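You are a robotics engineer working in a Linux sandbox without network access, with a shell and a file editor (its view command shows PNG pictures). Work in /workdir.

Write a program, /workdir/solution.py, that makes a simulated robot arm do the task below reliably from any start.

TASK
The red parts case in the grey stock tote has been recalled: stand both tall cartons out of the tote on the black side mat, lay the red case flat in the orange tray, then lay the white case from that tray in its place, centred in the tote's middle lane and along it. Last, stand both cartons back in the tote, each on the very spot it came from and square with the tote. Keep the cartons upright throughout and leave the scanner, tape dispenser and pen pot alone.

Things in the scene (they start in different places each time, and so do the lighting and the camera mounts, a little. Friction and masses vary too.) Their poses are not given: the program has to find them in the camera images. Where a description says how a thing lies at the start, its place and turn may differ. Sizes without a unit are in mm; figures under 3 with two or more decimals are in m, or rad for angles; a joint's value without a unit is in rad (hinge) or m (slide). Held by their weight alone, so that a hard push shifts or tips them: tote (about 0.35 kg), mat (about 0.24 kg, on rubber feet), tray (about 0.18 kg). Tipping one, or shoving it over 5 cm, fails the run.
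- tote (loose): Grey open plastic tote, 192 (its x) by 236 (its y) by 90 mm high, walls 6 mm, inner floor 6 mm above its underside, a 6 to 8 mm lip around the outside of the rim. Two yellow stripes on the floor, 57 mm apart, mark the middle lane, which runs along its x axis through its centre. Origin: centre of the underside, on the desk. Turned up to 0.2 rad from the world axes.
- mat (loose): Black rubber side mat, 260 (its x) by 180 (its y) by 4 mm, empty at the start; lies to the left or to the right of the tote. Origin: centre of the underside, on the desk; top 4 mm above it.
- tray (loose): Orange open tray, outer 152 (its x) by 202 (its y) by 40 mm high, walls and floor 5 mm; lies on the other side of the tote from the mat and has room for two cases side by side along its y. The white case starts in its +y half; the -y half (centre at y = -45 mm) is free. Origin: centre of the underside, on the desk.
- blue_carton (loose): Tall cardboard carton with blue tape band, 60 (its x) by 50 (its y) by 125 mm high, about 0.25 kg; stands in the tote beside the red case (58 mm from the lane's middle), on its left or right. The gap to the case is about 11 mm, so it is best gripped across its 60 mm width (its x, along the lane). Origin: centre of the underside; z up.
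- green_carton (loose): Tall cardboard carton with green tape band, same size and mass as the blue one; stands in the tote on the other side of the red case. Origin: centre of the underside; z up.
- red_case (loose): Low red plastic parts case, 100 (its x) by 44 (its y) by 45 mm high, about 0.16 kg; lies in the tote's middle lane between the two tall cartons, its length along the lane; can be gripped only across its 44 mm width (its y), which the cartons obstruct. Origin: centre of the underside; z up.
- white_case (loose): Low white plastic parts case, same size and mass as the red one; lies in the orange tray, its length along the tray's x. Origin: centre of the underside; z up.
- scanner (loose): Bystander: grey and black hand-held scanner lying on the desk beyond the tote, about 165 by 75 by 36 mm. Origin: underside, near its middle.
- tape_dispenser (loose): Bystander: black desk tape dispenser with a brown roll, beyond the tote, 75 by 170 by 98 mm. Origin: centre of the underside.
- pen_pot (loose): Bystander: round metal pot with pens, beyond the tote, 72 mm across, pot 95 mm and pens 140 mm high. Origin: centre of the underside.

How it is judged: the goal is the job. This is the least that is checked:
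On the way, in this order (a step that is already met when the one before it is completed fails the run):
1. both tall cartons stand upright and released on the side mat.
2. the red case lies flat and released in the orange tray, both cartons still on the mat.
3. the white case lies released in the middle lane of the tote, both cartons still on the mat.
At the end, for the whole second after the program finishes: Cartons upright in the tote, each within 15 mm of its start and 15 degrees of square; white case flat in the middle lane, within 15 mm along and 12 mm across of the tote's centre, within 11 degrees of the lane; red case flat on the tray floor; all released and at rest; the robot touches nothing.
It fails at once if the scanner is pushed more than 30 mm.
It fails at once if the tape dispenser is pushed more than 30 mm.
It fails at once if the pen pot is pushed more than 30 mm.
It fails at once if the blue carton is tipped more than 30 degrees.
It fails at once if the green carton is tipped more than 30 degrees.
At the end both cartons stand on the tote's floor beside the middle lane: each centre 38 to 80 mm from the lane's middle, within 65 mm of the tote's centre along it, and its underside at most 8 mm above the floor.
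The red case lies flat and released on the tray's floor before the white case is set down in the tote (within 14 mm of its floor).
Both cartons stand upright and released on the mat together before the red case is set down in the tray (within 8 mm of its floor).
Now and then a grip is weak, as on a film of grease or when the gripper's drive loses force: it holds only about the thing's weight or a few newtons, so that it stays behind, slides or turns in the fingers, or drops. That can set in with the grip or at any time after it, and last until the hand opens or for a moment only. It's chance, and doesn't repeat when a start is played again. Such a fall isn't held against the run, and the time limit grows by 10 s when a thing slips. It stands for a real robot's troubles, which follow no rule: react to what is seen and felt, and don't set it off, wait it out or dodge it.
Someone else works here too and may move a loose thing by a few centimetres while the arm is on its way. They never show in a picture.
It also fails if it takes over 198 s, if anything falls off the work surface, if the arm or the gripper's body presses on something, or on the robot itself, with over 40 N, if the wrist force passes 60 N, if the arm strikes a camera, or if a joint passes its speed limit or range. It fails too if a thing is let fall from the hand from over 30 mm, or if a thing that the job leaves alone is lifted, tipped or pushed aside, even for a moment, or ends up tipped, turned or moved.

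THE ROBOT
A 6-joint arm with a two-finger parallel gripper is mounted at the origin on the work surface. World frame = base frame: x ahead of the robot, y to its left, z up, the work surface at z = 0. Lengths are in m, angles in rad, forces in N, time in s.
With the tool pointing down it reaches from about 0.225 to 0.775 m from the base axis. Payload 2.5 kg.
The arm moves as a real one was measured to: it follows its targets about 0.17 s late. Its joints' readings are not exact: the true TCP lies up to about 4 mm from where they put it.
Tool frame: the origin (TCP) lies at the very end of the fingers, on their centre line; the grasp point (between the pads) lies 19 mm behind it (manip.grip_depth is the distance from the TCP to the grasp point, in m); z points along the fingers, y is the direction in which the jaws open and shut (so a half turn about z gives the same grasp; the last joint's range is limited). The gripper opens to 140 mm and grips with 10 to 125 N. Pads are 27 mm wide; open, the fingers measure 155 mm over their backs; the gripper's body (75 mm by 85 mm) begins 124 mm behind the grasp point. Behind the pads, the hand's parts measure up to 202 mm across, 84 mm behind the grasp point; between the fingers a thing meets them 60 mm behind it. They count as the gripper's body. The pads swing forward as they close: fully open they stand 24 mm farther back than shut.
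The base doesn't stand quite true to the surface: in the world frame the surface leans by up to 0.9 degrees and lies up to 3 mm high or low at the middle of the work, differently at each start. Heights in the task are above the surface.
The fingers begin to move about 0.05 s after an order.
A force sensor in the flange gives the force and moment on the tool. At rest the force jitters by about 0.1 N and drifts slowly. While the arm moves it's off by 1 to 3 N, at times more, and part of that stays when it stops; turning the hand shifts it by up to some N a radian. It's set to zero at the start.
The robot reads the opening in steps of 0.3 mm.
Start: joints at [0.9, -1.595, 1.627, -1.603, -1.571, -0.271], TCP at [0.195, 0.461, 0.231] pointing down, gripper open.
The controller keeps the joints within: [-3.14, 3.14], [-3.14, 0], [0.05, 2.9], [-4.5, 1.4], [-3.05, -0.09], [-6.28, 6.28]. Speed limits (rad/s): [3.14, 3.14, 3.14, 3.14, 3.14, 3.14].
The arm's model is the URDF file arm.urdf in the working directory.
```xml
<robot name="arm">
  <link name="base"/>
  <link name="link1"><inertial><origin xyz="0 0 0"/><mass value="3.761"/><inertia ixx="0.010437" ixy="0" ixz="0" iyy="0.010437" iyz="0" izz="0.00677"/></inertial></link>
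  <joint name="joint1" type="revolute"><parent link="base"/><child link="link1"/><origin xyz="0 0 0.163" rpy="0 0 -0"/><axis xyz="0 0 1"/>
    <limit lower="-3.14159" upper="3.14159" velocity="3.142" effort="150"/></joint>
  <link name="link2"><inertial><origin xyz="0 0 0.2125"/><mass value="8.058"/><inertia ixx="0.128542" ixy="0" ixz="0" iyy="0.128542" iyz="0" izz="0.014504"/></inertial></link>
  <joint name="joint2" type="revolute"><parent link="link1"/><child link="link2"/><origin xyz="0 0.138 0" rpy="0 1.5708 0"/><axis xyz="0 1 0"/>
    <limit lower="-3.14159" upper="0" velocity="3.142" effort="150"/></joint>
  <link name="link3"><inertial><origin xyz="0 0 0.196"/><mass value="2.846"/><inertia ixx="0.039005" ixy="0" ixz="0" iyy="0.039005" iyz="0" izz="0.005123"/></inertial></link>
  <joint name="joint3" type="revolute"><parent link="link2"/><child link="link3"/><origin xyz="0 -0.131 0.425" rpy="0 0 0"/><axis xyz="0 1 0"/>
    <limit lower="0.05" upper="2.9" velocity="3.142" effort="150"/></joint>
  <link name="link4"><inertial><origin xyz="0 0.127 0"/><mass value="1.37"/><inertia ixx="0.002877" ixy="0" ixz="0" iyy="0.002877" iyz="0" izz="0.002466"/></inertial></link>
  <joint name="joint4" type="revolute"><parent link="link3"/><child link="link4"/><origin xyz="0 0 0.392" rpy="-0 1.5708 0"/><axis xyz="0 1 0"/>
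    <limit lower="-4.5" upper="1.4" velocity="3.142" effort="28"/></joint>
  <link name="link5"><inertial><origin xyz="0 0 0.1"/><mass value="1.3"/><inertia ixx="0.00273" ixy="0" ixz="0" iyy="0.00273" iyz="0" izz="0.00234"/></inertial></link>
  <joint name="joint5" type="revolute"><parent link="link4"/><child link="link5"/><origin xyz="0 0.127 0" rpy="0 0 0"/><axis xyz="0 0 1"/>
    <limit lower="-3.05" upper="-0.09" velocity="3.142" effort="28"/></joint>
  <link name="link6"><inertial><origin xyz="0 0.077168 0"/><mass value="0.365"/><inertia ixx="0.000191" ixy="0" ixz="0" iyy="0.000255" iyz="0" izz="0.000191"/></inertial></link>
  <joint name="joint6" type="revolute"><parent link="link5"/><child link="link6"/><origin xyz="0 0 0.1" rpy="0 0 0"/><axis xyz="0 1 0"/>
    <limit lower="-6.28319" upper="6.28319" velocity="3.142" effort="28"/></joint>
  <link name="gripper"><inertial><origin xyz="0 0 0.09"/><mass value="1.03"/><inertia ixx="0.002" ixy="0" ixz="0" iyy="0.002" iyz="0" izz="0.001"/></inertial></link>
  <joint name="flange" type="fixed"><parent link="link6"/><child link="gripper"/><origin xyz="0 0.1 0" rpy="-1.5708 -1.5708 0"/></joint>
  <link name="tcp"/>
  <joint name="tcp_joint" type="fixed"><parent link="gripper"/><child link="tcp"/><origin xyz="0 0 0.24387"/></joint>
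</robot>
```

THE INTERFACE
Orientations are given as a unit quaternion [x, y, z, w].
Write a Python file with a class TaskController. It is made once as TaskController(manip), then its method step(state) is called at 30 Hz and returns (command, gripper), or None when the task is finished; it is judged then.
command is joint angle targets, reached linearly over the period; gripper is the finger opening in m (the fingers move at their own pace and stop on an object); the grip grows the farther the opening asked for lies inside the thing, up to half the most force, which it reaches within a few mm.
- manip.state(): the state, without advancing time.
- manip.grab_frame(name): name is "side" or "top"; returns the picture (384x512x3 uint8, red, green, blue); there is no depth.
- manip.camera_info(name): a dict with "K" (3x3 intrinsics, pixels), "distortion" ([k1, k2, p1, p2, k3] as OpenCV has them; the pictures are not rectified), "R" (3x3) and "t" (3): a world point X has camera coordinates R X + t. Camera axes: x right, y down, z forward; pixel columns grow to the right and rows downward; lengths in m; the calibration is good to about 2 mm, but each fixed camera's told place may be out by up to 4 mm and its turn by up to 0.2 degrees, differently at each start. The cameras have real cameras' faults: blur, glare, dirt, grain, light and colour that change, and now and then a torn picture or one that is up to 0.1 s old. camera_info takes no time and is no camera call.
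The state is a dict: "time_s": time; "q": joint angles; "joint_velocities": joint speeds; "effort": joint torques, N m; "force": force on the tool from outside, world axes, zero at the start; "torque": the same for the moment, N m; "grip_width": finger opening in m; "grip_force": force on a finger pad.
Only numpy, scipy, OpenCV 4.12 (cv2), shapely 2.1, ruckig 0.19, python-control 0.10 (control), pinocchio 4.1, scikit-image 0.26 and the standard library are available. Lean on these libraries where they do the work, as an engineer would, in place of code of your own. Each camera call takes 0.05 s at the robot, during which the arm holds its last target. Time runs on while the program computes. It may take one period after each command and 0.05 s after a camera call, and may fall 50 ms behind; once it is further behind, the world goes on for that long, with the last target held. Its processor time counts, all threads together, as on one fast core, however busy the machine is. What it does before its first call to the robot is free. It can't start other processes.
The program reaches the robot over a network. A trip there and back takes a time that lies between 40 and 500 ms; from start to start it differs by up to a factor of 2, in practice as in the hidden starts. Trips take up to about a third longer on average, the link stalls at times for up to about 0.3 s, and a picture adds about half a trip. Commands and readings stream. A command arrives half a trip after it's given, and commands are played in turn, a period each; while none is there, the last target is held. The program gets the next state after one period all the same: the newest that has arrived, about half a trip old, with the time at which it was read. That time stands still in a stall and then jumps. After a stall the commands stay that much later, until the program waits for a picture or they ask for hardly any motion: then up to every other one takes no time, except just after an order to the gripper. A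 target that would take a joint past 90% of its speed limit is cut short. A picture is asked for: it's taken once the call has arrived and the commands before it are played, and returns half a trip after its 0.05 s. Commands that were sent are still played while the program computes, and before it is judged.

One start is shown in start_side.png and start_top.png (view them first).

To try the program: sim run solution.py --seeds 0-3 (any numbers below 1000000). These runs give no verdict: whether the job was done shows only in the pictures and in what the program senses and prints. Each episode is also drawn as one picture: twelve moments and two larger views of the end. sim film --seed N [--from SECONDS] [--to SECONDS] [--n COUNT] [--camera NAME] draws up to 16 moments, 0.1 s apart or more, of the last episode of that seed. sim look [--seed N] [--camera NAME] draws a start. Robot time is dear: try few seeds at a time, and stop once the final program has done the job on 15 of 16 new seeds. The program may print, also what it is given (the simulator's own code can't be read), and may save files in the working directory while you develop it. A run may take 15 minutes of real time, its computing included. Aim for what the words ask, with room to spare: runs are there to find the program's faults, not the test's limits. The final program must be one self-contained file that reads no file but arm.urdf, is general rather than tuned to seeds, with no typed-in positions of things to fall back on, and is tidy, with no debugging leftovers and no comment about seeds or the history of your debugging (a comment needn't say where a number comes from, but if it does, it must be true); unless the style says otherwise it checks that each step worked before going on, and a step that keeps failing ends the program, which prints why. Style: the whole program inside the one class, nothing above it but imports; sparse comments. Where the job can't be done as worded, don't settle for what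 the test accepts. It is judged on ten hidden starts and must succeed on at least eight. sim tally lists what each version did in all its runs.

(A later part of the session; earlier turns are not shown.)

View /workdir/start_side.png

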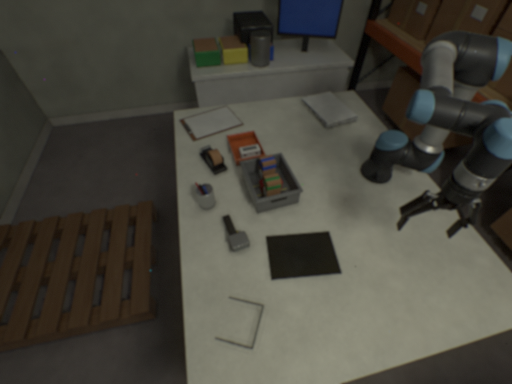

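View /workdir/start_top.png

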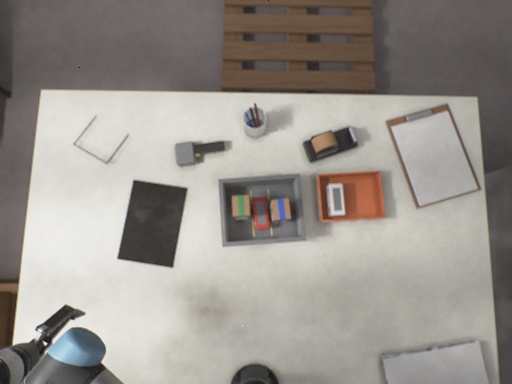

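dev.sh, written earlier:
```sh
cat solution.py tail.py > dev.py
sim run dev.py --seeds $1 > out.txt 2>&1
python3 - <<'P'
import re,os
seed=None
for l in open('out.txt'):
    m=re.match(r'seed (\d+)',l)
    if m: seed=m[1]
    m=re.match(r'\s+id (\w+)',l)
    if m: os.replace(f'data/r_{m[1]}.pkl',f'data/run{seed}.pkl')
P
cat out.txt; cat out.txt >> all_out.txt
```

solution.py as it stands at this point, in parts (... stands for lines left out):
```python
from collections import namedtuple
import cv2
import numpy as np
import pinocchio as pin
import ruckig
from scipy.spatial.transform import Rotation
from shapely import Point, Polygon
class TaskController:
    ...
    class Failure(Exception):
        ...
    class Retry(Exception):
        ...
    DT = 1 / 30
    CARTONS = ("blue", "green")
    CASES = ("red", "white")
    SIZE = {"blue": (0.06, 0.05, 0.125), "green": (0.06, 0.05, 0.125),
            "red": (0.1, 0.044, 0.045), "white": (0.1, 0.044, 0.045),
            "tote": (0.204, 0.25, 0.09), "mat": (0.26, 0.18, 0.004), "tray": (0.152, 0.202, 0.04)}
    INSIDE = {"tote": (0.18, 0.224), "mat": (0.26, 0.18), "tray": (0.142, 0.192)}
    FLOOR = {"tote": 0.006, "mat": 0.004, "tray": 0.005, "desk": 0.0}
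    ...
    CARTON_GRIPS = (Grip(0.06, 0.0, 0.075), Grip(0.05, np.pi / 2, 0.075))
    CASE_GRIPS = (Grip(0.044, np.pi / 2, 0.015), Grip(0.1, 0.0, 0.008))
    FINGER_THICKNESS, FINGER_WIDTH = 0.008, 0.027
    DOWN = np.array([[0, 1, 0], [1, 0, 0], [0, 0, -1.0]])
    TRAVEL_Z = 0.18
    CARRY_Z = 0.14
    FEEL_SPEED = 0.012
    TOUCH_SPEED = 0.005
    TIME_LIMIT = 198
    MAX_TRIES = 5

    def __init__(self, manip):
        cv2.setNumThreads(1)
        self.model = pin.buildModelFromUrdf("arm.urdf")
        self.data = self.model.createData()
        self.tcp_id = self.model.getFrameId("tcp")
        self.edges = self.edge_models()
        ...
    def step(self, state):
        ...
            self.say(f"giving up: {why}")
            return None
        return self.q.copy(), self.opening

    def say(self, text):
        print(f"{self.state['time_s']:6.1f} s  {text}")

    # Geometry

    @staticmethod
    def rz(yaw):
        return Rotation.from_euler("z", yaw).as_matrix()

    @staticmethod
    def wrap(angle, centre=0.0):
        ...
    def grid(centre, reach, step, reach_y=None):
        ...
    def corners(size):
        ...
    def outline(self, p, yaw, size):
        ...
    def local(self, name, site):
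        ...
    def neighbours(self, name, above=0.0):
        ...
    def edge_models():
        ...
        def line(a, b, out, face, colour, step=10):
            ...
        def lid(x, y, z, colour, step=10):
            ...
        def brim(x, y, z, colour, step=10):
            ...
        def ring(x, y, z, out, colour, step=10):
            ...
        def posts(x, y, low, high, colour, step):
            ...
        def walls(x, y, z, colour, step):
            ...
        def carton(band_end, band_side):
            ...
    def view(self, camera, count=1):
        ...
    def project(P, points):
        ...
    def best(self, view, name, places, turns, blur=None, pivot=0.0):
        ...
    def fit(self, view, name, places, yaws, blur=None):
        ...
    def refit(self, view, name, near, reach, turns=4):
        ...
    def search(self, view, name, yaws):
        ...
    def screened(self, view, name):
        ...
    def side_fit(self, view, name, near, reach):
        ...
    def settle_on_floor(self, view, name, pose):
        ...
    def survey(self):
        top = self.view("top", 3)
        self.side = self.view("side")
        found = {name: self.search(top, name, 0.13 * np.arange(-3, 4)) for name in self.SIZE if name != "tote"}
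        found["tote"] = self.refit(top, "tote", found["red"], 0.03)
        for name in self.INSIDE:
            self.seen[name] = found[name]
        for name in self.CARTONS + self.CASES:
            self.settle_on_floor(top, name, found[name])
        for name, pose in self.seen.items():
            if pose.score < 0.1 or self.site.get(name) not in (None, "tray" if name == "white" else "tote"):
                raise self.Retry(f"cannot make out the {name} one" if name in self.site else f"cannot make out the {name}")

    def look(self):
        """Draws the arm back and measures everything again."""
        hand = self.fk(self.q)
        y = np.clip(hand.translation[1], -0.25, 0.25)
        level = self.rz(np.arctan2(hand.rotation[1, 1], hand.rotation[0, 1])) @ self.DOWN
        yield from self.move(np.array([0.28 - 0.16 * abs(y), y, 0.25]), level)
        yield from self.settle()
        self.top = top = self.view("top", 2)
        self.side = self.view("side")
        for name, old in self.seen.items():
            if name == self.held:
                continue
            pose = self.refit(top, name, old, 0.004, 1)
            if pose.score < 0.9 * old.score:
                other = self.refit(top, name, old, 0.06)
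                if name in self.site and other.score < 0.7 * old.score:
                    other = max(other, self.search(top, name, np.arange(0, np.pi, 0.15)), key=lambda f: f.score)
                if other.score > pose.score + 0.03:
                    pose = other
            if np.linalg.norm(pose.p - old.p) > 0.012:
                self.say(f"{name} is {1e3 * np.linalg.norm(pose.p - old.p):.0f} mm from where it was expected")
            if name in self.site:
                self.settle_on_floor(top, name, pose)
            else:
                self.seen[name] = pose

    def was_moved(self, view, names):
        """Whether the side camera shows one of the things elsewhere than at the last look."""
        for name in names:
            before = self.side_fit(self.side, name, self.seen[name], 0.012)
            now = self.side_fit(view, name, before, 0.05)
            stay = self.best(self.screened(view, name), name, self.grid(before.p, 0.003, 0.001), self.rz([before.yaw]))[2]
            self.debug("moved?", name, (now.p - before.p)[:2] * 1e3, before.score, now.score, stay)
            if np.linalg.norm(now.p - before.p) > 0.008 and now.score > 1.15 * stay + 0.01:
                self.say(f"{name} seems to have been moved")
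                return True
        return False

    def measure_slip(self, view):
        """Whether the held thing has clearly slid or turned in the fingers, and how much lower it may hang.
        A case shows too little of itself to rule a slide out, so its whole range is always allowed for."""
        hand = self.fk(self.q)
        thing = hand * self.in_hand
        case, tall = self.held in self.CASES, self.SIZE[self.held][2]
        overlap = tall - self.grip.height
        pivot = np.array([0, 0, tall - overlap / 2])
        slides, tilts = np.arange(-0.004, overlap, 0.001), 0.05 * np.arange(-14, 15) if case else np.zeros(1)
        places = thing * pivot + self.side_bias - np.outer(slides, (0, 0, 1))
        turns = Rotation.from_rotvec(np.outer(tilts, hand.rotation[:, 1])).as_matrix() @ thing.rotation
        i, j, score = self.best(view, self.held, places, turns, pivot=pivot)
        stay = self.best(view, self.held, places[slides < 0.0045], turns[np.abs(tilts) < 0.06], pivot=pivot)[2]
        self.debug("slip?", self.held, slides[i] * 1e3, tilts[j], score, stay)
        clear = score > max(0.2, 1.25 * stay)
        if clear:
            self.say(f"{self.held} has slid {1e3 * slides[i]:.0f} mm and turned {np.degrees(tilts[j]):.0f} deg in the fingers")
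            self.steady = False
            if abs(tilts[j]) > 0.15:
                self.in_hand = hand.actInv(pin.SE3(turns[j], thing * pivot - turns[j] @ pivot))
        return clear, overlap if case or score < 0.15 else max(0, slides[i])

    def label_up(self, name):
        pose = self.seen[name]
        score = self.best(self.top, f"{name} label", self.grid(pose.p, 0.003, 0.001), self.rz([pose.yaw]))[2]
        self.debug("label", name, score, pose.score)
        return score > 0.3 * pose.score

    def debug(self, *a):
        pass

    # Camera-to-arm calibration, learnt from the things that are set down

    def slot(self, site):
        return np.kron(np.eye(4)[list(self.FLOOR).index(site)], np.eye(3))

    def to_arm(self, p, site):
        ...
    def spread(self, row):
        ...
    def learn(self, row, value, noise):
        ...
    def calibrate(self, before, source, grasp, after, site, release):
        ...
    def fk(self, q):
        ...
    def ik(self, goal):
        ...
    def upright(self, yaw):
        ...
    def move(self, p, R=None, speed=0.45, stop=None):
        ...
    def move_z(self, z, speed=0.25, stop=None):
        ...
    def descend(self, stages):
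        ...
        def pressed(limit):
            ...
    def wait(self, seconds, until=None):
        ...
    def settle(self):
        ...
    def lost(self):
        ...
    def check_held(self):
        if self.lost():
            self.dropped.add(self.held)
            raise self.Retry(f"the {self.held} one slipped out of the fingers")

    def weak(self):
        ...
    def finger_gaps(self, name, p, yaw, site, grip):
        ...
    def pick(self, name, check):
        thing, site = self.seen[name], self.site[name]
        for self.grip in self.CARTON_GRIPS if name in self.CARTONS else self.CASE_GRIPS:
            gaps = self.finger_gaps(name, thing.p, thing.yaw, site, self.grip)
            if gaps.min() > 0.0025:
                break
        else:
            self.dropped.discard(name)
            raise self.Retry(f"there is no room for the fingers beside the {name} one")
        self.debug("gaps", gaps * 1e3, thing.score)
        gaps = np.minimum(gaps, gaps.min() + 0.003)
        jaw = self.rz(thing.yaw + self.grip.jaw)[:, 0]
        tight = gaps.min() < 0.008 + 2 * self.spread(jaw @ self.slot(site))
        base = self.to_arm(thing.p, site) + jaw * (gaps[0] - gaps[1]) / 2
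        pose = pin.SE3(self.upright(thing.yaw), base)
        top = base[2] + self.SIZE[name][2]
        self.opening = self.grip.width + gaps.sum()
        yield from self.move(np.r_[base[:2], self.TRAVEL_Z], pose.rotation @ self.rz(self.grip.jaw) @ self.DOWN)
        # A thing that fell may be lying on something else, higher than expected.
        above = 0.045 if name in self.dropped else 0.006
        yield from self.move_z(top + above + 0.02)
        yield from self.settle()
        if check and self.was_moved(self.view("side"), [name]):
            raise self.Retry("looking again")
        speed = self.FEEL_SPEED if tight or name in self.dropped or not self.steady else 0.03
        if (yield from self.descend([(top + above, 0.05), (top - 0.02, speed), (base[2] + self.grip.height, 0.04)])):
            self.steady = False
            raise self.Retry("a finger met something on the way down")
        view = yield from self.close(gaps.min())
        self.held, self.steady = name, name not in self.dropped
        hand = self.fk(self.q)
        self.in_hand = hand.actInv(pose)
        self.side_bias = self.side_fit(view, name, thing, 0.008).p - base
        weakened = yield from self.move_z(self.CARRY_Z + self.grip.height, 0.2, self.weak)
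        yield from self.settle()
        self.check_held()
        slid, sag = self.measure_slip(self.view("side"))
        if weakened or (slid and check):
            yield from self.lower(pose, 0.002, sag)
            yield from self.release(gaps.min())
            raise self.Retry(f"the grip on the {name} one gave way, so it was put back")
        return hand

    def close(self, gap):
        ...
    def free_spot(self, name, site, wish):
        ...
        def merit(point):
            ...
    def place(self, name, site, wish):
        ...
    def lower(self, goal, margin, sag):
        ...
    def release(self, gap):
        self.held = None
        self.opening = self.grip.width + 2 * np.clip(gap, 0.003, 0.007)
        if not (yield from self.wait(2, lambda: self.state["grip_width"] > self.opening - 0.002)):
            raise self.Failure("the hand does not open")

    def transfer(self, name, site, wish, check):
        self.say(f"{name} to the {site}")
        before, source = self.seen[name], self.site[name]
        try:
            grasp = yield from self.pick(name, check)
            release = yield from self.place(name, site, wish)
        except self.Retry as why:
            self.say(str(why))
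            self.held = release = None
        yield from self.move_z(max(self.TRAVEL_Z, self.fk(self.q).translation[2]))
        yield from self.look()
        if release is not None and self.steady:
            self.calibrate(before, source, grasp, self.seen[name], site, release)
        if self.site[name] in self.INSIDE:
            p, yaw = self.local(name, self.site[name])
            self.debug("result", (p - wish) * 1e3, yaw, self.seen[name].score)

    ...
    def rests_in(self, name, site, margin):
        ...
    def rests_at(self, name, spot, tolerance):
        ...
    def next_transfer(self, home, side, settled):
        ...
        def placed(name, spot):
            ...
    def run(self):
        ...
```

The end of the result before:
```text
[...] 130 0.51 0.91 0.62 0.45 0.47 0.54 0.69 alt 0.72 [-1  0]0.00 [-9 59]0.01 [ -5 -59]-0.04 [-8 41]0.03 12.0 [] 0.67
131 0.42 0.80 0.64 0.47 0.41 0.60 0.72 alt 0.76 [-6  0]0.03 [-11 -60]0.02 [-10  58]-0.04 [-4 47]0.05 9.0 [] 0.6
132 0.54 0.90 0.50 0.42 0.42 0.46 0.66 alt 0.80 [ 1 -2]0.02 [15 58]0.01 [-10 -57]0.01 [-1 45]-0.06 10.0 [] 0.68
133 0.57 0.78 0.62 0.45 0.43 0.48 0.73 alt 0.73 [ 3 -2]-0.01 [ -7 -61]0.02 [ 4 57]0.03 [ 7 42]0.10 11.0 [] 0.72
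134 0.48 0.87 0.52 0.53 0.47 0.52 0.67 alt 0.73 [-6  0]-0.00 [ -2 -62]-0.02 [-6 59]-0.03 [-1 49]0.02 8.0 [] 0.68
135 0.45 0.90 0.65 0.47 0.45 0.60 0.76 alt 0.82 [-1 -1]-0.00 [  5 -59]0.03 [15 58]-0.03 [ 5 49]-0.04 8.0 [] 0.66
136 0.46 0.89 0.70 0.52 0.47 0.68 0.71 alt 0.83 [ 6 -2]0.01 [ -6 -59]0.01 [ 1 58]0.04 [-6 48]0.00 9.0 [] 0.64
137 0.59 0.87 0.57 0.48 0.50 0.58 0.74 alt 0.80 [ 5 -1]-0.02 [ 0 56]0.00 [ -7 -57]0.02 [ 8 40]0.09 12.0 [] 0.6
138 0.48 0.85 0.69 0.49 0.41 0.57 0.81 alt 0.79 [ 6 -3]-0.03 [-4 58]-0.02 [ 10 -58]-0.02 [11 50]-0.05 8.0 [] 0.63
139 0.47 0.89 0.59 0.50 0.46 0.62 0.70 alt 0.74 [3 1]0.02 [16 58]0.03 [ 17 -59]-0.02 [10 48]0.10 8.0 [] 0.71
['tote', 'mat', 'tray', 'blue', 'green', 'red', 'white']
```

```bash
cd /workdir; python3 - <<'E'
s=open('solution.py').read()
def R(a,b):
    global s
    assert s.count(a)==1,a
    s=s.replace(a,b)
def B(a,b,new):
    global s
    i=s.index(a); j=s.index(b,i); s=s[:i]+new+s[j:]
B("            pose = self.refit(top, name, old, 0.004, 1)\n","            if np.linalg.norm(pose.p - old.p)",'''            pose, other = self.refit(top, name, old, 0.004, 1), self.refit(top, name, old, 0.06)
            if name in self.dropped or (name in self.site and other.score < max(0.7 * old.score, self.MIN_SCORE)):
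                other = max(other, self.search(top, name, np.arange(0, np.pi, 0.15)), key=lambda f: f.score)
            if other.score > pose.score + 0.03:
                pose = other
''')
R("    MAX_TRIES = 5\n","    MIN_SCORE = 0.12\n    MAX_TRIES = 5\n")
R('''            if pose.score < 0.1 or self.site.get(name) not in (None, "tray" if name == "white" else "tote"):
                raise self.Retry(f"cannot make out the {name} one" if name in self.site else f"cannot make out the {name}")''',
'''            if pose.score < self.MIN_SCORE or self.site.get(name) not in (None, "tray" if name == "white" else "tote"):
                raise self.Retry(f"cannot make out the {self.title(name)}")''')
R('''        thing, site = self.seen[name], self.site[name]
''','''        thing, site = self.seen[name], self.site[name]
        if thing.score < self.MIN_SCORE:
            raise self.Retry(f"cannot make out the {self.title(name)}")
''')
R('''    # Geometry
''','''    def title(self, name):
        return name + (" carton" if name in self.CARTONS else " case" if name in self.CASES else "")

    # Geometry
''')
s=s.replace("the {name} one","the {self.title(name)}").replace("the {self.held} one","the {self.title(self.held)}")
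s=s.replace('f"{name} is {','f"the {self.title(name)} is {').replace('f"{name} seems','f"the {self.title(name)} seems').replace('f"{name} to the','f"{self.title(name)} to the')
R('''f"{self.held} has slid {1e3 * slides[i]:.0f} mm and turned {np.degrees(tilts[j]):.0f} deg in the fingers")''',
  '''f"the {self.title(self.held)} has slid {1e3 * slides[i]:.0f} mm and turned {np.degrees(tilts[j]):.0f} deg")''')
R('''        self.opening = self.grip.width + 2 * np.clip(gap, 0.003, 0.007)
''','''        self.opening = max(self.grip.width, self.state["grip_width"]) + 2 * np.clip(gap, 0.003, 0.007)
''')
R('''        if self.site[name] in self.INSIDE:
            p, yaw = self.local(name, self.site[name])
            self.debug("result", (p - wish) * 1e3, yaw, self.seen[name].score)
''','''        if self.site[name] == site:
            p, yaw = self.local(name, site)
            self.say(f"it is {1e3 * np.linalg.norm(p - wish):.1f} mm and {abs(np.degrees(yaw)):.1f} deg from its spot")
''')
open('src.py','w').write(s)
s=s.replace('''    def debug(self, *a):
        pass

''','')
s=''.join(l for l in s.splitlines(True) if 'self.debug(' not in l)
open('solution.py','w').write(s)
E
sed -i 's/cat solution.py tail.py/cat src.py tail.py/' dev.sh; cat solution.py; awk 'length>125' solution.py | wc -l
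```

```text
from collections import namedtuple

import cv2
import numpy as np
import pinocchio as pin
import ruckig
from scipy.spatial.transform import Rotation
from shapely import Point, Polygon


class TaskController:
    """Swaps the recalled case. Things are found by fitting their edges in the pictures; after
    every transfer the scene is measured again and the next transfer is chosen from it."""

    class Failure(Exception):
        """The job cannot go on."""

    class Retry(Exception):
        """This attempt is abandoned."""

    Pose = namedtuple("Pose", "p yaw score")
    View = namedtuple("View", "image P eye blur")
    Grip = namedtuple("Grip", "width jaw height")

    DT = 1 / 30
    CARTONS = ("blue", "green")
    CASES = ("red", "white")
    SIZE = {"blue": (0.06, 0.05, 0.125), "green": (0.06, 0.05, 0.125),
            "red": (0.1, 0.044, 0.045), "white": (0.1, 0.044, 0.045),
            "tote": (0.204, 0.25, 0.09), "mat": (0.26, 0.18, 0.004), "tray": (0.152, 0.202, 0.04)}
    INSIDE = {"tote": (0.18, 0.224), "mat": (0.26, 0.18), "tray": (0.142, 0.192)}
    FLOOR = {"tote": 0.006, "mat": 0.004, "tray": 0.005, "desk": 0.0}
    # The second grip of each pair is for a thing that has ended up with no finger room for the first.
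    CARTON_GRIPS = (Grip(0.06, 0.0, 0.075), Grip(0.05, np.pi / 2, 0.075))
    CASE_GRIPS = (Grip(0.044, np.pi / 2, 0.015), Grip(0.1, 0.0, 0.008))
    FINGER_THICKNESS, FINGER_WIDTH = 0.008, 0.027
    DOWN = np.array([[0, 1, 0], [1, 0, 0], [0, 0, -1.0]])
    TRAVEL_Z = 0.18
    CARRY_Z = 0.14
    FEEL_SPEED = 0.012
    TOUCH_SPEED = 0.005
    TIME_LIMIT = 198
    MIN_SCORE = 0.12
    MAX_TRIES = 5

    def __init__(self, manip):
        cv2.setNumThreads(1)
        self.model = pin.buildModelFromUrdf("arm.urdf")
        self.data = self.model.createData()
        self.tcp_id = self.model.getFrameId("tcp")
        self.edges = self.edge_models()
        self.manip = manip
        self.seen, self.site = {}, {}
        self.held, self.steady, self.dropped = None, True, set()
        self.opening = 0.14
        # Arm minus top-camera coordinates at each site, and their covariance.
        self.offset = np.zeros(12)
        self.doubt = 1e-6 * (np.kron(np.ones((4, 4)), np.diag([5, 5, 3]) ** 2) + np.diag([2, 2, 2.5] * 4) ** 2)
        self.job = self.run()

    def step(self, state):
        self.state = state
        try:
            next(self.job)
        except StopIteration:
            return None
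        except self.Failure as why:
            self.say(f"giving up: {why}")
            return None
        return self.q.copy(), self.opening

    def say(self, text):
        print(f"{self.state['time_s']:6.1f} s  {text}")

    def title(self, name):
        return name + (" carton" if name in self.CARTONS else " case" if name in self.CASES else "")

    # Geometry

    @staticmethod
    def rz(yaw):
        return Rotation.from_euler("z", yaw).as_matrix()

    @staticmethod
    def wrap(angle, centre=0.0):
        return centre + (angle - centre + np.pi / 2) % np.pi - np.pi / 2

    @staticmethod
    def grid(centre, reach, step, reach_y=None):
        axes = [step * np.arange(-round(r / step), round(r / step) + 1) for r in (reach, reach_y or reach)]
        return np.asarray(centre) + np.stack(np.meshgrid(*axes, [0]), -1).reshape(-1, 3)

    @staticmethod
    def corners(size):
        return np.array([(x, y, z) for z in (0, 1) for x, y in ((.5, .5), (-.5, .5), (-.5, -.5), (.5, -.5))]) * size

    def outline(self, p, yaw, size):
        return Polygon((p + self.corners((*size[:2], 0))[:4] @ self.rz(yaw).T)[:, :2])

    def local(self, name, site):
        thing, base = self.seen[name], self.seen[site]
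        return ((thing.p - base.p) @ self.rz(base.yaw))[:2], self.wrap(thing.yaw - base.yaw)

    def neighbours(self, name, above=0.0):
        return [self.outline(*self.seen[n][:2], self.SIZE[n]) for n in self.CARTONS + self.CASES
                if n != name and self.SIZE[n][2] > above]

    # Vision

    @staticmethod
    def edge_models():
        """Rows of point, outward direction, face normal and the colour step expected across the edge."""
        X, Y, Z = np.eye(3)

        def line(a, b, out, face, colour, step=10):
            a, b = np.array(a), np.array(b)
            n = max(1, round(np.linalg.norm(b - a) / step))
            return [np.r_[1e-3 * (a + t * (b - a)) * m, out * m, face * m, colour]
                    for t in (np.arange(n) + 0.5) / n for m in ((1, 1, 1), (-1, 1, 1), (1, -1, 1), (-1, -1, 1))]

        def lid(x, y, z, colour, step=10):
            return line((0, y, z), (x, y, z), Y, Z, colour, step) + line((x, 0, z), (x, y, z), X, Z, colour, step)

        def brim(x, y, z, colour, step=10):
            """A top edge that shows only while the wall below it faces away."""
            return (line((0, y, z), (x, y, z), Y, Z - 0.8 * Y, colour, step)
                    + line((x, 0, z), (x, y, z), X, Z - 0.8 * X, colour, step))

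        def ring(x, y, z, out, colour, step=10):
            return line((0, y, z), (x, y, z), out, Y, colour, step) + line((x, 0, z), (x, y, z), out, X, colour, step)

        def posts(x, y, low, high, colour, step):
            return line((x, y, low), (x, y, high), X, Y, colour, step) + line((x, y, low), (x, y, high), Y, X, colour, step)

        def walls(x, y, z, colour, step):
            return ring(x, y, 0, -Z, colour, step) + posts(x, y, 0, z, colour, step)

        def carton(band_end, band_side):
            card = np.array([2, 1, -2])
            return (line((0, 10, 125), (30, 10, 125), Y, Z, band_side, 7) + line((30, 0, 125), (30, 10, 125), X, Z, band_end, 5)
                    + line((30, 10, 125), (30, 25, 125), X, Z, card, 7) + line((0, 25, 125), (30, 25, 125), Y, Z, 0.7 * card, 15)
                    + ring(30, 25, 110, Z, band_side) + ring(30, 25, 88, -Z, band_side)
                    + posts(30, 25, 88, 110, band_end - np.mean(band_end), 20) + walls(30, 25, 88, card - card.mean(), 25))

        dark, yellow, orange, red, white = -np.ones(3), (5, 5, -10), (3, 0, -3), (2.5, -4, 1.5), (0, 0, 2)
        red_label, white_label = lid(35, 11, 45, (-2.5, 2.5, 0)), lid(35, 11, 45, dark)
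        models = {
            "blue": carton((-1, -1, 2.5), (-1, 0, 1)),
            "green": carton((-2, 4, -1.5), (-1.5, 1.5, 0)),
            "red": red_label + brim(50, 22, 45, red) + walls(50, 22, 45, red, 15),
            "white": white_label + brim(50, 22, 45, white) + walls(50, 22, 45, white, 15),
            "red label": red_label,
            "white label": white_label,
            "mat": lid(130, 90, 4, dark, 20),
            "tray": brim(76, 101, 40, orange, 15) + walls(76, 101, 40, orange, 20),
            "tote": (brim(102, 125, 90, 1.3 * dark, 16) + lid(90, 112, 90, 2 * dark, 16) + walls(96, 118, 80, dark, 16)
                     + line((0, 31.5, 6), (75, 31.5, 6), Y, Z, yellow) + line((0, 25.5, 6), (75, 25.5, 6), -Y, Z, yellow)),
        }
        return {name: np.array(rows) for name, rows in models.items()}

    def view(self, camera, count=1):
        info = self.manip.camera_info(camera)
        frames = [self.manip.grab_frame(camera) for _ in range(count)]
        image = cv2.undistort(np.median(frames, 0).astype("f4"), info["K"], info["distortion"])
        P = info["K"] @ np.c_[info["R"], info["t"]]
        u, v = self.project(P, self.grid((0.5, 0, 0), 0.25, 0.02, 0.5)).astype(int).T
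        image /= np.percentile(image[v, u], 60, axis=0).astype("f4")
        return self.View(image, P, -info["R"].T @ info["t"], 0.003 if camera == "top" else 0.005)

    @staticmethod
    def project(P, points):
        uvw = points @ P[:, :3].T + P[:, 3]
        return uvw[:, :2] / uvw[:, 2:]

    def best(self, view, name, places, turns, blur=None, pivot=0.0):
        """The place and turn whose edges show the expected colour steps best, and its score."""
        edges, d = self.edges[name], blur or view.blur
        sight = view.eye - places.mean(0)
        weight = np.clip(3 * (sight @ turns @ edges[:, 6:9].T / np.linalg.norm(sight) - 0.2), 0, 1).astype("f4")
        edges, weight = edges[weight.any(0)], weight[:, weight.any(0)]
        points = np.vstack([edges[:, :3] - d * edges[:, 3:6], edges[:, :3] + d * edges[:, 3:6]]) - pivot
        a = (points @ (view.P[:, :3] @ turns).transpose(0, 2, 1)).astype("f4").reshape(1, -1, 3)
        b = (places @ view.P[:, :3].T + view.P[:, 3]).astype("f4")[:, None]
        w = a[..., 2] + b[..., 2]
        rgb = cv2.remap(view.image, (a[..., 0] + b[..., 0]) / w, (a[..., 1] + b[..., 1]) / w, cv2.INTER_LINEAR)
        rgb = rgb.reshape(len(places), len(turns), 2, len(edges), 3)
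        match = np.tanh(np.einsum("ptec,ec->pte", rgb[:, :, 0] - rgb[:, :, 1], edges[:, 9:].astype("f4")))
        score = np.einsum("pte,te->pt", np.nan_to_num(match), weight) / weight.sum(1)
        i, j = np.unravel_index(score.argmax(), score.shape)
        return i, j, float(score[i, j])

    def fit(self, view, name, places, yaws, blur=None):
        for step, turn in ((0.003, 0.03), (0.001, 0.012), (0.0004, 0.004), (0, 0)):
            i, j, score = self.best(view, name, places, self.rz(yaws), blur)
            if not step:
                return self.Pose(places[i], yaws[j], score)
            places, yaws, blur = self.grid(places[i], 3 * step, step), yaws[j] + turn * np.arange(-3, 4), None

    def refit(self, view, name, near, reach, turns=4):
        turn = 0.04 if name in self.INSIDE else 0.1
        return self.fit(view, name, self.grid(near.p, reach, 0.004), near.yaw + turn * np.arange(-turns, turns + 1))

    def search(self, view, name, yaws):
        return self.fit(view, name, self.grid((0.525, 0, 0), 0.275, 0.007, 0.54), yaws, 0.006)

    def screened(self, view, name):
        """The view with the tote blanked where it stands in front of the thing."""
        tote = self.seen["tote"]
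        if "tote" in (name, self.site.get(name)) or self.seen[name].p[1] > tote.p[1]:
            return view
        box = tote.p + self.corners(np.add(self.SIZE["tote"], (0.01, 0.01, 0.008))) @ self.rz(tote.yaw).T
        hull = cv2.convexHull(self.project(view.P, box).round().astype("i4"))
        mask = cv2.fillConvexPoly(np.zeros(view.image.shape[:2], "u1"), hull, 1)
        return view._replace(image=np.where(mask[..., None], np.nan, view.image))

    def side_fit(self, view, name, near, reach):
        return self.refit(self.screened(view, name), name, near, reach, turns=1)

    def settle_on_floor(self, view, name, pose):
        """Records which site the thing is in and refits it at the height of that floor."""
        inside = [s for s in self.INSIDE if self.outline(*self.seen[s][:2], self.SIZE[s]).contains(Point(pose.p[:2]))]
        self.site[name] = inside[0] if inside else "desk"
        self.seen[name] = self.refit(view, name, pose._replace(p=np.r_[pose.p[:2], self.FLOOR[self.site[name]]]), 0, 0)

    def survey(self):
        top = self.view("top", 3)
        self.side = self.view("side")
        found = {name: self.search(top, name, 0.13 * np.arange(-3, 4)) for name in self.SIZE if name != "tote"}
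        found["tote"] = self.refit(top, "tote", found["red"], 0.03)
        for name in self.INSIDE:
            self.seen[name] = found[name]
        for name in self.CARTONS + self.CASES:
            self.settle_on_floor(top, name, found[name])
        for name, pose in self.seen.items():
            if pose.score < self.MIN_SCORE or self.site.get(name) not in (None, "tray" if name == "white" else "tote"):
                raise self.Retry(f"cannot make out the {self.title(name)}")

    def look(self):
        """Draws the arm back and measures everything again."""
        hand = self.fk(self.q)
        y = np.clip(hand.translation[1], -0.25, 0.25)
        level = self.rz(np.arctan2(hand.rotation[1, 1], hand.rotation[0, 1])) @ self.DOWN
        yield from self.move(np.array([0.28 - 0.16 * abs(y), y, 0.25]), level)
        yield from self.settle()
        self.top = top = self.view("top", 2)
        self.side = self.view("side")
        for name, old in self.seen.items():
            if name == self.held:
                continue
            pose, other = self.refit(top, name, old, 0.004, 1), self.refit(top, name, old, 0.06)
            if name in self.dropped or (name in self.site and other.score < max(0.7 * old.score, self.MIN_SCORE)):
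                other = max(other, self.search(top, name, np.arange(0, np.pi, 0.15)), key=lambda f: f.score)
            if other.score > pose.score + 0.03:
                pose = other
            if np.linalg.norm(pose.p - old.p) > 0.012:
                self.say(f"the {self.title(name)} is {1e3 * np.linalg.norm(pose.p - old.p):.0f} mm from where it was expected")
            if name in self.site:
                self.settle_on_floor(top, name, pose)
            else:
                self.seen[name] = pose

    def was_moved(self, view, names):
        """Whether the side camera shows one of the things elsewhere than at the last look."""
        for name in names:
            before = self.side_fit(self.side, name, self.seen[name], 0.012)
            now = self.side_fit(view, name, before, 0.05)
            stay = self.best(self.screened(view, name), name, self.grid(before.p, 0.003, 0.001), self.rz([before.yaw]))[2]
            if np.linalg.norm(now.p - before.p) > 0.008 and now.score > 1.15 * stay + 0.01:
                self.say(f"the {self.title(name)} seems to have been moved")
                return True
        return False

    def measure_slip(self, view):
        """Whether the held thing has clearly slid or turned in the fingers, and how much lower it may hang.
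        A case shows too little of itself to rule a slide out, so its whole range is always allowed for."""
        hand = self.fk(self.q)
        thing = hand * self.in_hand
        case, tall = self.held in self.CASES, self.SIZE[self.held][2]
        overlap = tall - self.grip.height
        pivot = np.array([0, 0, tall - overlap / 2])
        slides, tilts = np.arange(-0.004, overlap, 0.001), 0.05 * np.arange(-14, 15) if case else np.zeros(1)
        places = thing * pivot + self.side_bias - np.outer(slides, (0, 0, 1))
        turns = Rotation.from_rotvec(np.outer(tilts, hand.rotation[:, 1])).as_matrix() @ thing.rotation
        i, j, score = self.best(view, self.held, places, turns, pivot=pivot)
        stay = self.best(view, self.held, places[slides < 0.0045], turns[np.abs(tilts) < 0.06], pivot=pivot)[2]
        clear = score > max(0.2, 1.25 * stay)
        if clear:
            self.say(f"the {self.title(self.held)} has slid {1e3 * slides[i]:.0f} mm and turned {np.degrees(tilts[j]):.0f} deg")
            self.steady = False
            if abs(tilts[j]) > 0.15:
                self.in_hand = hand.actInv(pin.SE3(turns[j], thing * pivot - turns[j] @ pivot))
        return clear, overlap if case or score < 0.15 else max(0, slides[i])

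    def label_up(self, name):
        pose = self.seen[name]
        score = self.best(self.top, f"{name} label", self.grid(pose.p, 0.003, 0.001), self.rz([pose.yaw]))[2]
< truncated lines 297-340 >
...omputeFrameJacobian(self.model, self.data, q, self.tcp_id), error)
        raise self.Failure("a pose is out of reach")

    def upright(self, yaw):
        """A thing's rotation; of the two that look alike, the one that keeps the wrist within its half turn."""
        return self.rz(self.wrap(yaw, self.jaw_centre - self.grip.jaw))

    def move(self, p, R=None, speed=0.45, stop=None):
        """Straight line; returns True if stop() cut it short."""
        # At feeling speeds the target may lead the arm only so far, which bounds the force when the link lags.
        lead = 0.0009 + 0.2 * speed if speed <= self.FEEL_SPEED else np.inf
        start = self.fk(self.q)
        shift = p - start.translation
        turn = np.zeros(3) if R is None else pin.log3(start.rotation.T @ R)
        length = max(np.linalg.norm(shift), 0.4 * np.linalg.norm(turn), 1e-5)
        plan, path = ruckig.InputParameter(1), ruckig.Trajectory(1)
        plan.target_position = [length]
        plan.max_velocity, plan.max_acceleration, plan.max_jerk = [speed], [1.0], [6.0]
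        ruckig.Ruckig(1).calculate(plan, path)
        for t in np.arange(self.DT, path.duration + self.DT, self.DT):
            s = path.at_time(min(t, path.duration))[0][0] / length
            self.q = self.ik(pin.SE3(start.rotation @ pin.exp3(s * turn), start.translation + s * shift))
            for _ in range(30):
                yield
                if stop and stop():
                    return True
                if self.fk(self.state["q"]).translation[2] - self.fk(self.q).translation[2] < lead:
                    break
        return False

    def move_z(self, z, speed=0.25, stop=None):
        return (yield from self.move(np.r_[self.fk(self.q).translation[:2], z], speed=speed, stop=stop))

    def descend(self, stages):
        """Goes down through (height, speed) stages; on contact backs off to it and returns True."""
        history = []

        def pressed(limit):
            history.append(self.state["force"][2])
            return history[-1] - np.median(history[-45:]) > limit

        for z, speed in stages:
            if z >= self.fk(self.q).translation[2]:
                continue
            limit = 3.0 if speed <= self.TOUCH_SPEED else 5.0 if speed <= self.FEEL_SPEED else 7.0
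            if (yield from self.move_z(z, speed, lambda: pressed(limit) or self.lost())):
                break
        else:
            for _ in range(12):
                yield
                if pressed(6.0):
                    break
            else:
                return False
        self.q = np.array(self.state["q"])
        return not self.lost()

    def wait(self, seconds, until=None):
        for _ in range(round(seconds / self.DT)):
            yield
            if until and until():
                return True
        return False

    def settle(self):
        yield from self.wait(1.5, lambda: np.abs(self.state["q"] - self.q).max() < 0.0015)

    # Handling

    def lost(self):
        return self.held is not None and self.state["grip_width"] < self.grip.width - 0.0055

    def check_held(self):
        if self.lost():
            self.dropped.add(self.held)
            raise self.Retry(f"the {self.title(self.held)} slipped out of the fingers")

    def weak(self):
        return self.state["grip_force"] < 30

    def finger_gaps(self, name, p, yaw, site, grip):
        """How far each finger may stand off the thing: halfway into the free room on that side."""
        obstacles = self.neighbours(name, grip.height)
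        obstacles += [self.outline(*self.seen[s][:2], self.SIZE[s]) - self.outline(*self.seen[s][:2], self.INSIDE[s])
                      for s in ("tote", "tray") if self.SIZE[s][2] > grip.height]
        jaw, reach, gaps = self.rz(yaw + grip.jaw)[:, 0], 0.044 + self.FINGER_THICKNESS, []
        for sign in (1, -1):
            face = self.outline(p + sign * jaw * grip.width / 2, yaw + grip.jaw, (1e-4, self.FINGER_WIDTH + 0.008))
            lane = self.outline(p + sign * jaw * (grip.width + reach) / 2, yaw + grip.jaw, (reach, self.FINGER_WIDTH + 0.008))
            room = min([reach] + [face.distance(o & lane) for o in obstacles if o.intersects(lane)])
            gaps.append((room - self.FINGER_THICKNESS) / 2)
        return np.array(gaps)

    def pick(self, name, check):
        thing, site = self.seen[name], self.site[name]
        if thing.score < self.MIN_SCORE:
            raise self.Retry(f"cannot make out the {self.title(name)}")
        for self.grip in self.CARTON_GRIPS if name in self.CARTONS else self.CASE_GRIPS:
            gaps = self.finger_gaps(name, thing.p, thing.yaw, site, self.grip)
            if gaps.min() > 0.0025:
                break
        else:
            self.dropped.discard(name)
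            raise self.Retry(f"there is no room for the fingers beside the {self.title(name)}")
        gaps = np.minimum(gaps, gaps.min() + 0.003)
        jaw = self.rz(thing.yaw + self.grip.jaw)[:, 0]
        tight = gaps.min() < 0.008 + 2 * self.spread(jaw @ self.slot(site))
        base = self.to_arm(thing.p, site) + jaw * (gaps[0] - gaps[1]) / 2
        pose = pin.SE3(self.upright(thing.yaw), base)
        top = base[2] + self.SIZE[name][2]
        self.opening = self.grip.width + gaps.sum()
        yield from self.move(np.r_[base[:2], self.TRAVEL_Z], pose.rotation @ self.rz(self.grip.jaw) @ self.DOWN)
        # A thing that fell may be lying on something else, higher than expected.
        above = 0.045 if name in self.dropped else 0.006
        yield from self.move_z(top + above + 0.02)
        yield from self.settle()
        if check and self.was_moved(self.view("side"), [name]):
            raise self.Retry("looking again")
        speed = self.FEEL_SPEED if tight or name in self.dropped or not self.steady else 0.03
        if (yield from self.descend([(top + above, 0.05), (top - 0.02, speed), (base[2] + self.grip.height, 0.04)])):
            self.steady = False
            raise self.Retry("a finger met something on the way down")
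        view = yield from self.close(gaps.min())
        self.held, self.steady = name, name not in self.dropped
        hand = self.fk(self.q)
        self.in_hand = hand.actInv(pose)
        self.side_bias = self.side_fit(view, name, thing, 0.008).p - base
        weakened = yield from self.move_z(self.CARRY_Z + self.grip.height, 0.2, self.weak)
        yield from self.settle()
        self.check_held()
        slid, sag = self.measure_slip(self.view("side"))
        if weakened or (slid and check):
            yield from self.lower(pose, 0.002, sag)
            yield from self.release(gaps.min())
            raise self.Retry(f"the grip on the {self.title(name)} gave way, so it was put back")
        return hand

    def close(self, gap):
        """Closes until the grip is firm; returns the side view of the gripped thing."""
        for _ in range(3):
            for self.opening in self.grip.width + np.r_[0.002, np.arange(0.002, -0.005, -0.0007), -0.008]:
                yield
            yield from self.wait(1.0, lambda: not self.weak())
            view = self.view("side")
            yield
            missed = abs(self.state["grip_width"] - self.grip.width) > 0.005
            if not (missed or self.weak()):
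                return view
            self.say("the fingers missed" if missed else "the grip is weak")
            yield from self.release(gap)
            if missed:
                break
        raise self.Retry("no firm grip")

    def free_spot(self, name, site, wish):
        """The point nearest the wish, in the site's frame, that leaves room to the sides and to other things."""
        reach, step, enough = {"mat": (0.04, 0.005, 0.03), "tray": (0.024, 0.003, 0.016), "tote": (0.004, 0.001, 0.008)}[site]
        base = self.seen[site]
        floor, others = self.outline(base.p, base.yaw, self.INSIDE[site]), self.neighbours(name)

        def merit(point):
            shape = self.outline(base.p + self.rz(base.yaw) @ point, base.yaw, self.SIZE[name])
            room = min([enough, floor.exterior.distance(shape)] + [o.distance(shape) for o in others])
            return room * floor.contains(shape) - 0.1 * np.linalg.norm(point[:2] - wish)

        point = max(self.grid((*wish, self.FLOOR[site]), reach, step), key=merit)
        return base.p + self.rz(base.yaw) @ point

    def place(self, name, site, wish):
        margin = 0.0015 + 2 * self.spread(self.slot(site)[2] - self.slot(self.site[name])[2])
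        carry = self.CARRY_Z + self.grip.height
        hover = {"mat": 0.06, "tray": 0.095, "tote": self.CARRY_Z}[site] + self.grip.height
        watched = [site] + [n for n in self.CASES if n != name and self.site[n] == site == "tray"]
        for attempt in range(self.MAX_TRIES):
            spot, yaw = self.free_spot(name, site, wish), self.seen[site].yaw
            goal = pin.SE3(self.upright(yaw), self.to_arm(spot, site))
            hand = goal * self.in_hand.inverse()
            yield from self.move(np.r_[hand.translation[:2], carry], hand.rotation, 0.35)
            yield from self.move_z(hover, 0.2, self.lost)
            yield from self.settle()
            self.check_held()
            view = self.view("side")
            sag = self.measure_slip(view)[1]
            if attempt >= 2 or not self.was_moved(view, watched):
                early = yield from self.lower(goal, margin, sag)
                if early < max(0.02, sag + 0.003):
                    break
                self.say(f"the {self.title(name)} met something {1e3 * early:.0f} mm above the floor")
            yield from self.move_z(carry)
            yield from self.look()
        else:
            raise self.Failure(f"something is in the way of the {self.title(name)} in the {site}")
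        hand = self.fk(self.q)
        yield from self.release(self.finger_gaps(name, spot, yaw, site, self.grip).min())
        self.seen[name], self.site[name] = self.Pose(spot, yaw, self.seen[name].score), site
        self.dropped.discard(name)
        return hand

    def lower(self, goal, margin, sag):
        """Lowers the held thing to its goal until it is felt to touch; returns how much too soon it did."""
        hand = goal * self.in_hand.inverse()
        floor = hand.translation[2]
        yield from self.move(np.r_[hand.translation[:2], self.fk(self.q).translation[2]], hand.rotation, 0.2)
        touched = yield from self.descend([(floor + margin + max(sag, 0.005), 0.12), (floor + margin, self.FEEL_SPEED),
                                           (floor - min(margin + 0.003, 0.009), self.TOUCH_SPEED)])
        self.check_held()
        early = self.fk(self.q).translation[2] - floor
        self.steady &= touched and abs(early) < margin
        yield from self.wait(0.2)
        return early

    def release(self, gap):
        self.held = None
        self.opening = max(self.grip.width, self.state["grip_width"]) + 2 * np.clip(gap, 0.003, 0.007)
        if not (yield from self.wait(2, lambda: self.state["grip_width"] > self.opening - 0.002)):
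            raise self.Failure("the hand does not open")

    def transfer(self, name, site, wish, check):
        self.say(f"{self.title(name)} to the {site}")
        before, source = self.seen[name], self.site[name]
        try:
            grasp = yield from self.pick(name, check)
            release = yield from self.place(name, site, wish)
        except self.Retry as why:
            self.say(str(why))
            self.held = release = None
        yield from self.move_z(max(self.TRAVEL_Z, self.fk(self.q).translation[2]))
        yield from self.look()
        if release is not None and self.steady:
            self.calibrate(before, source, grasp, self.seen[name], site, release)
        if self.site[name] == site:
            p, yaw = self.local(name, site)
            self.say(f"it is {1e3 * np.linalg.norm(p - wish):.1f} mm and {abs(np.degrees(yaw)):.1f} deg from its spot")

    # The job

    def rests_in(self, name, site, margin):
        floor = self.outline(*self.seen[site][:2], self.INSIDE[site]).buffer(-margin)
        return name not in self.dropped and floor.contains(self.outline(*self.seen[name][:2], self.SIZE[name]))

    def rests_at(self, name, spot, tolerance):
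        p, yaw = self.local(name, "tote")
        return name not in self.dropped and np.linalg.norm(p - spot) < tolerance and abs(yaw) < 15 * tolerance

    def next_transfer(self, home, side, settled):
        """The first thing that is not where the job needs it, with its site and spot; None when done."""
        near, far = sorted(self.CARTONS, key=lambda n: -side * home[n][1])
        hurry = self.state["time_s"] > self.TIME_LIMIT - (25 if "white" in settled else 65)

        def placed(name, spot):
            if self.rests_at(name, spot, 0.01 if hurry or name in settled else 0.006):
                settled.add(name)
                return True
            return False

        red_done = self.rests_in("red", "tray", -0.003)
        if not (red_done and placed("white", (0, 0))):
            for name, spot in ((near, (-0.045, 0.028 * side)), (far, (0.045, -0.028 * side))):
                if not self.rests_in(name, "mat", 0.005):
                    return name, "mat", spot
            return ("white", "tote", (0, 0)) if red_done else ("red", "tray", (0, -0.045))
        for name in (far, near):
            if not placed(name, home[name]):
                return name, "tote", home[name]
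        return None

    def run(self):
        self.q = np.array(self.state["q"])
        jaw = self.fk(self.q).rotation[:, 1]
        self.jaw_centre = (np.floor(np.arctan2(jaw[1], jaw[0]) / (np.pi / 2)) + 0.5) * np.pi / 2
        for attempt in range(self.MAX_TRIES):
            try:
                self.survey()
                break
            except self.Retry as why:
                if attempt == self.MAX_TRIES - 1:
                    raise self.Failure(why)
                yield from self.wait(0.5)
        home = {name: self.local(name, "tote")[0] for name in self.CARTONS}
        side = np.sign(self.seen["mat"].p[1] - self.seen["tote"].p[1])
        tries, settled = {}, set()
        while todo := self.next_transfer(home, side, settled):
            name, site, spot = todo
            count = tries[name, site] = tries.get((name, site), 0) + 1
            if count > self.MAX_TRIES:
                raise self.Failure(f"{self.MAX_TRIES} tries did not get the {self.title(name)} to its place in the {site}")
            if count >= 2 and self.site[name] == site == "tote":
                settled.add(name)
            yield from self.transfer(name, site, np.array(spot), check=count <= 2)
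        for name in self.CASES:
            if not self.label_up(name):
                raise self.Failure(f"the {name} case is in its place but not label up, and this program cannot turn it over")
        self.say("done")
6
```

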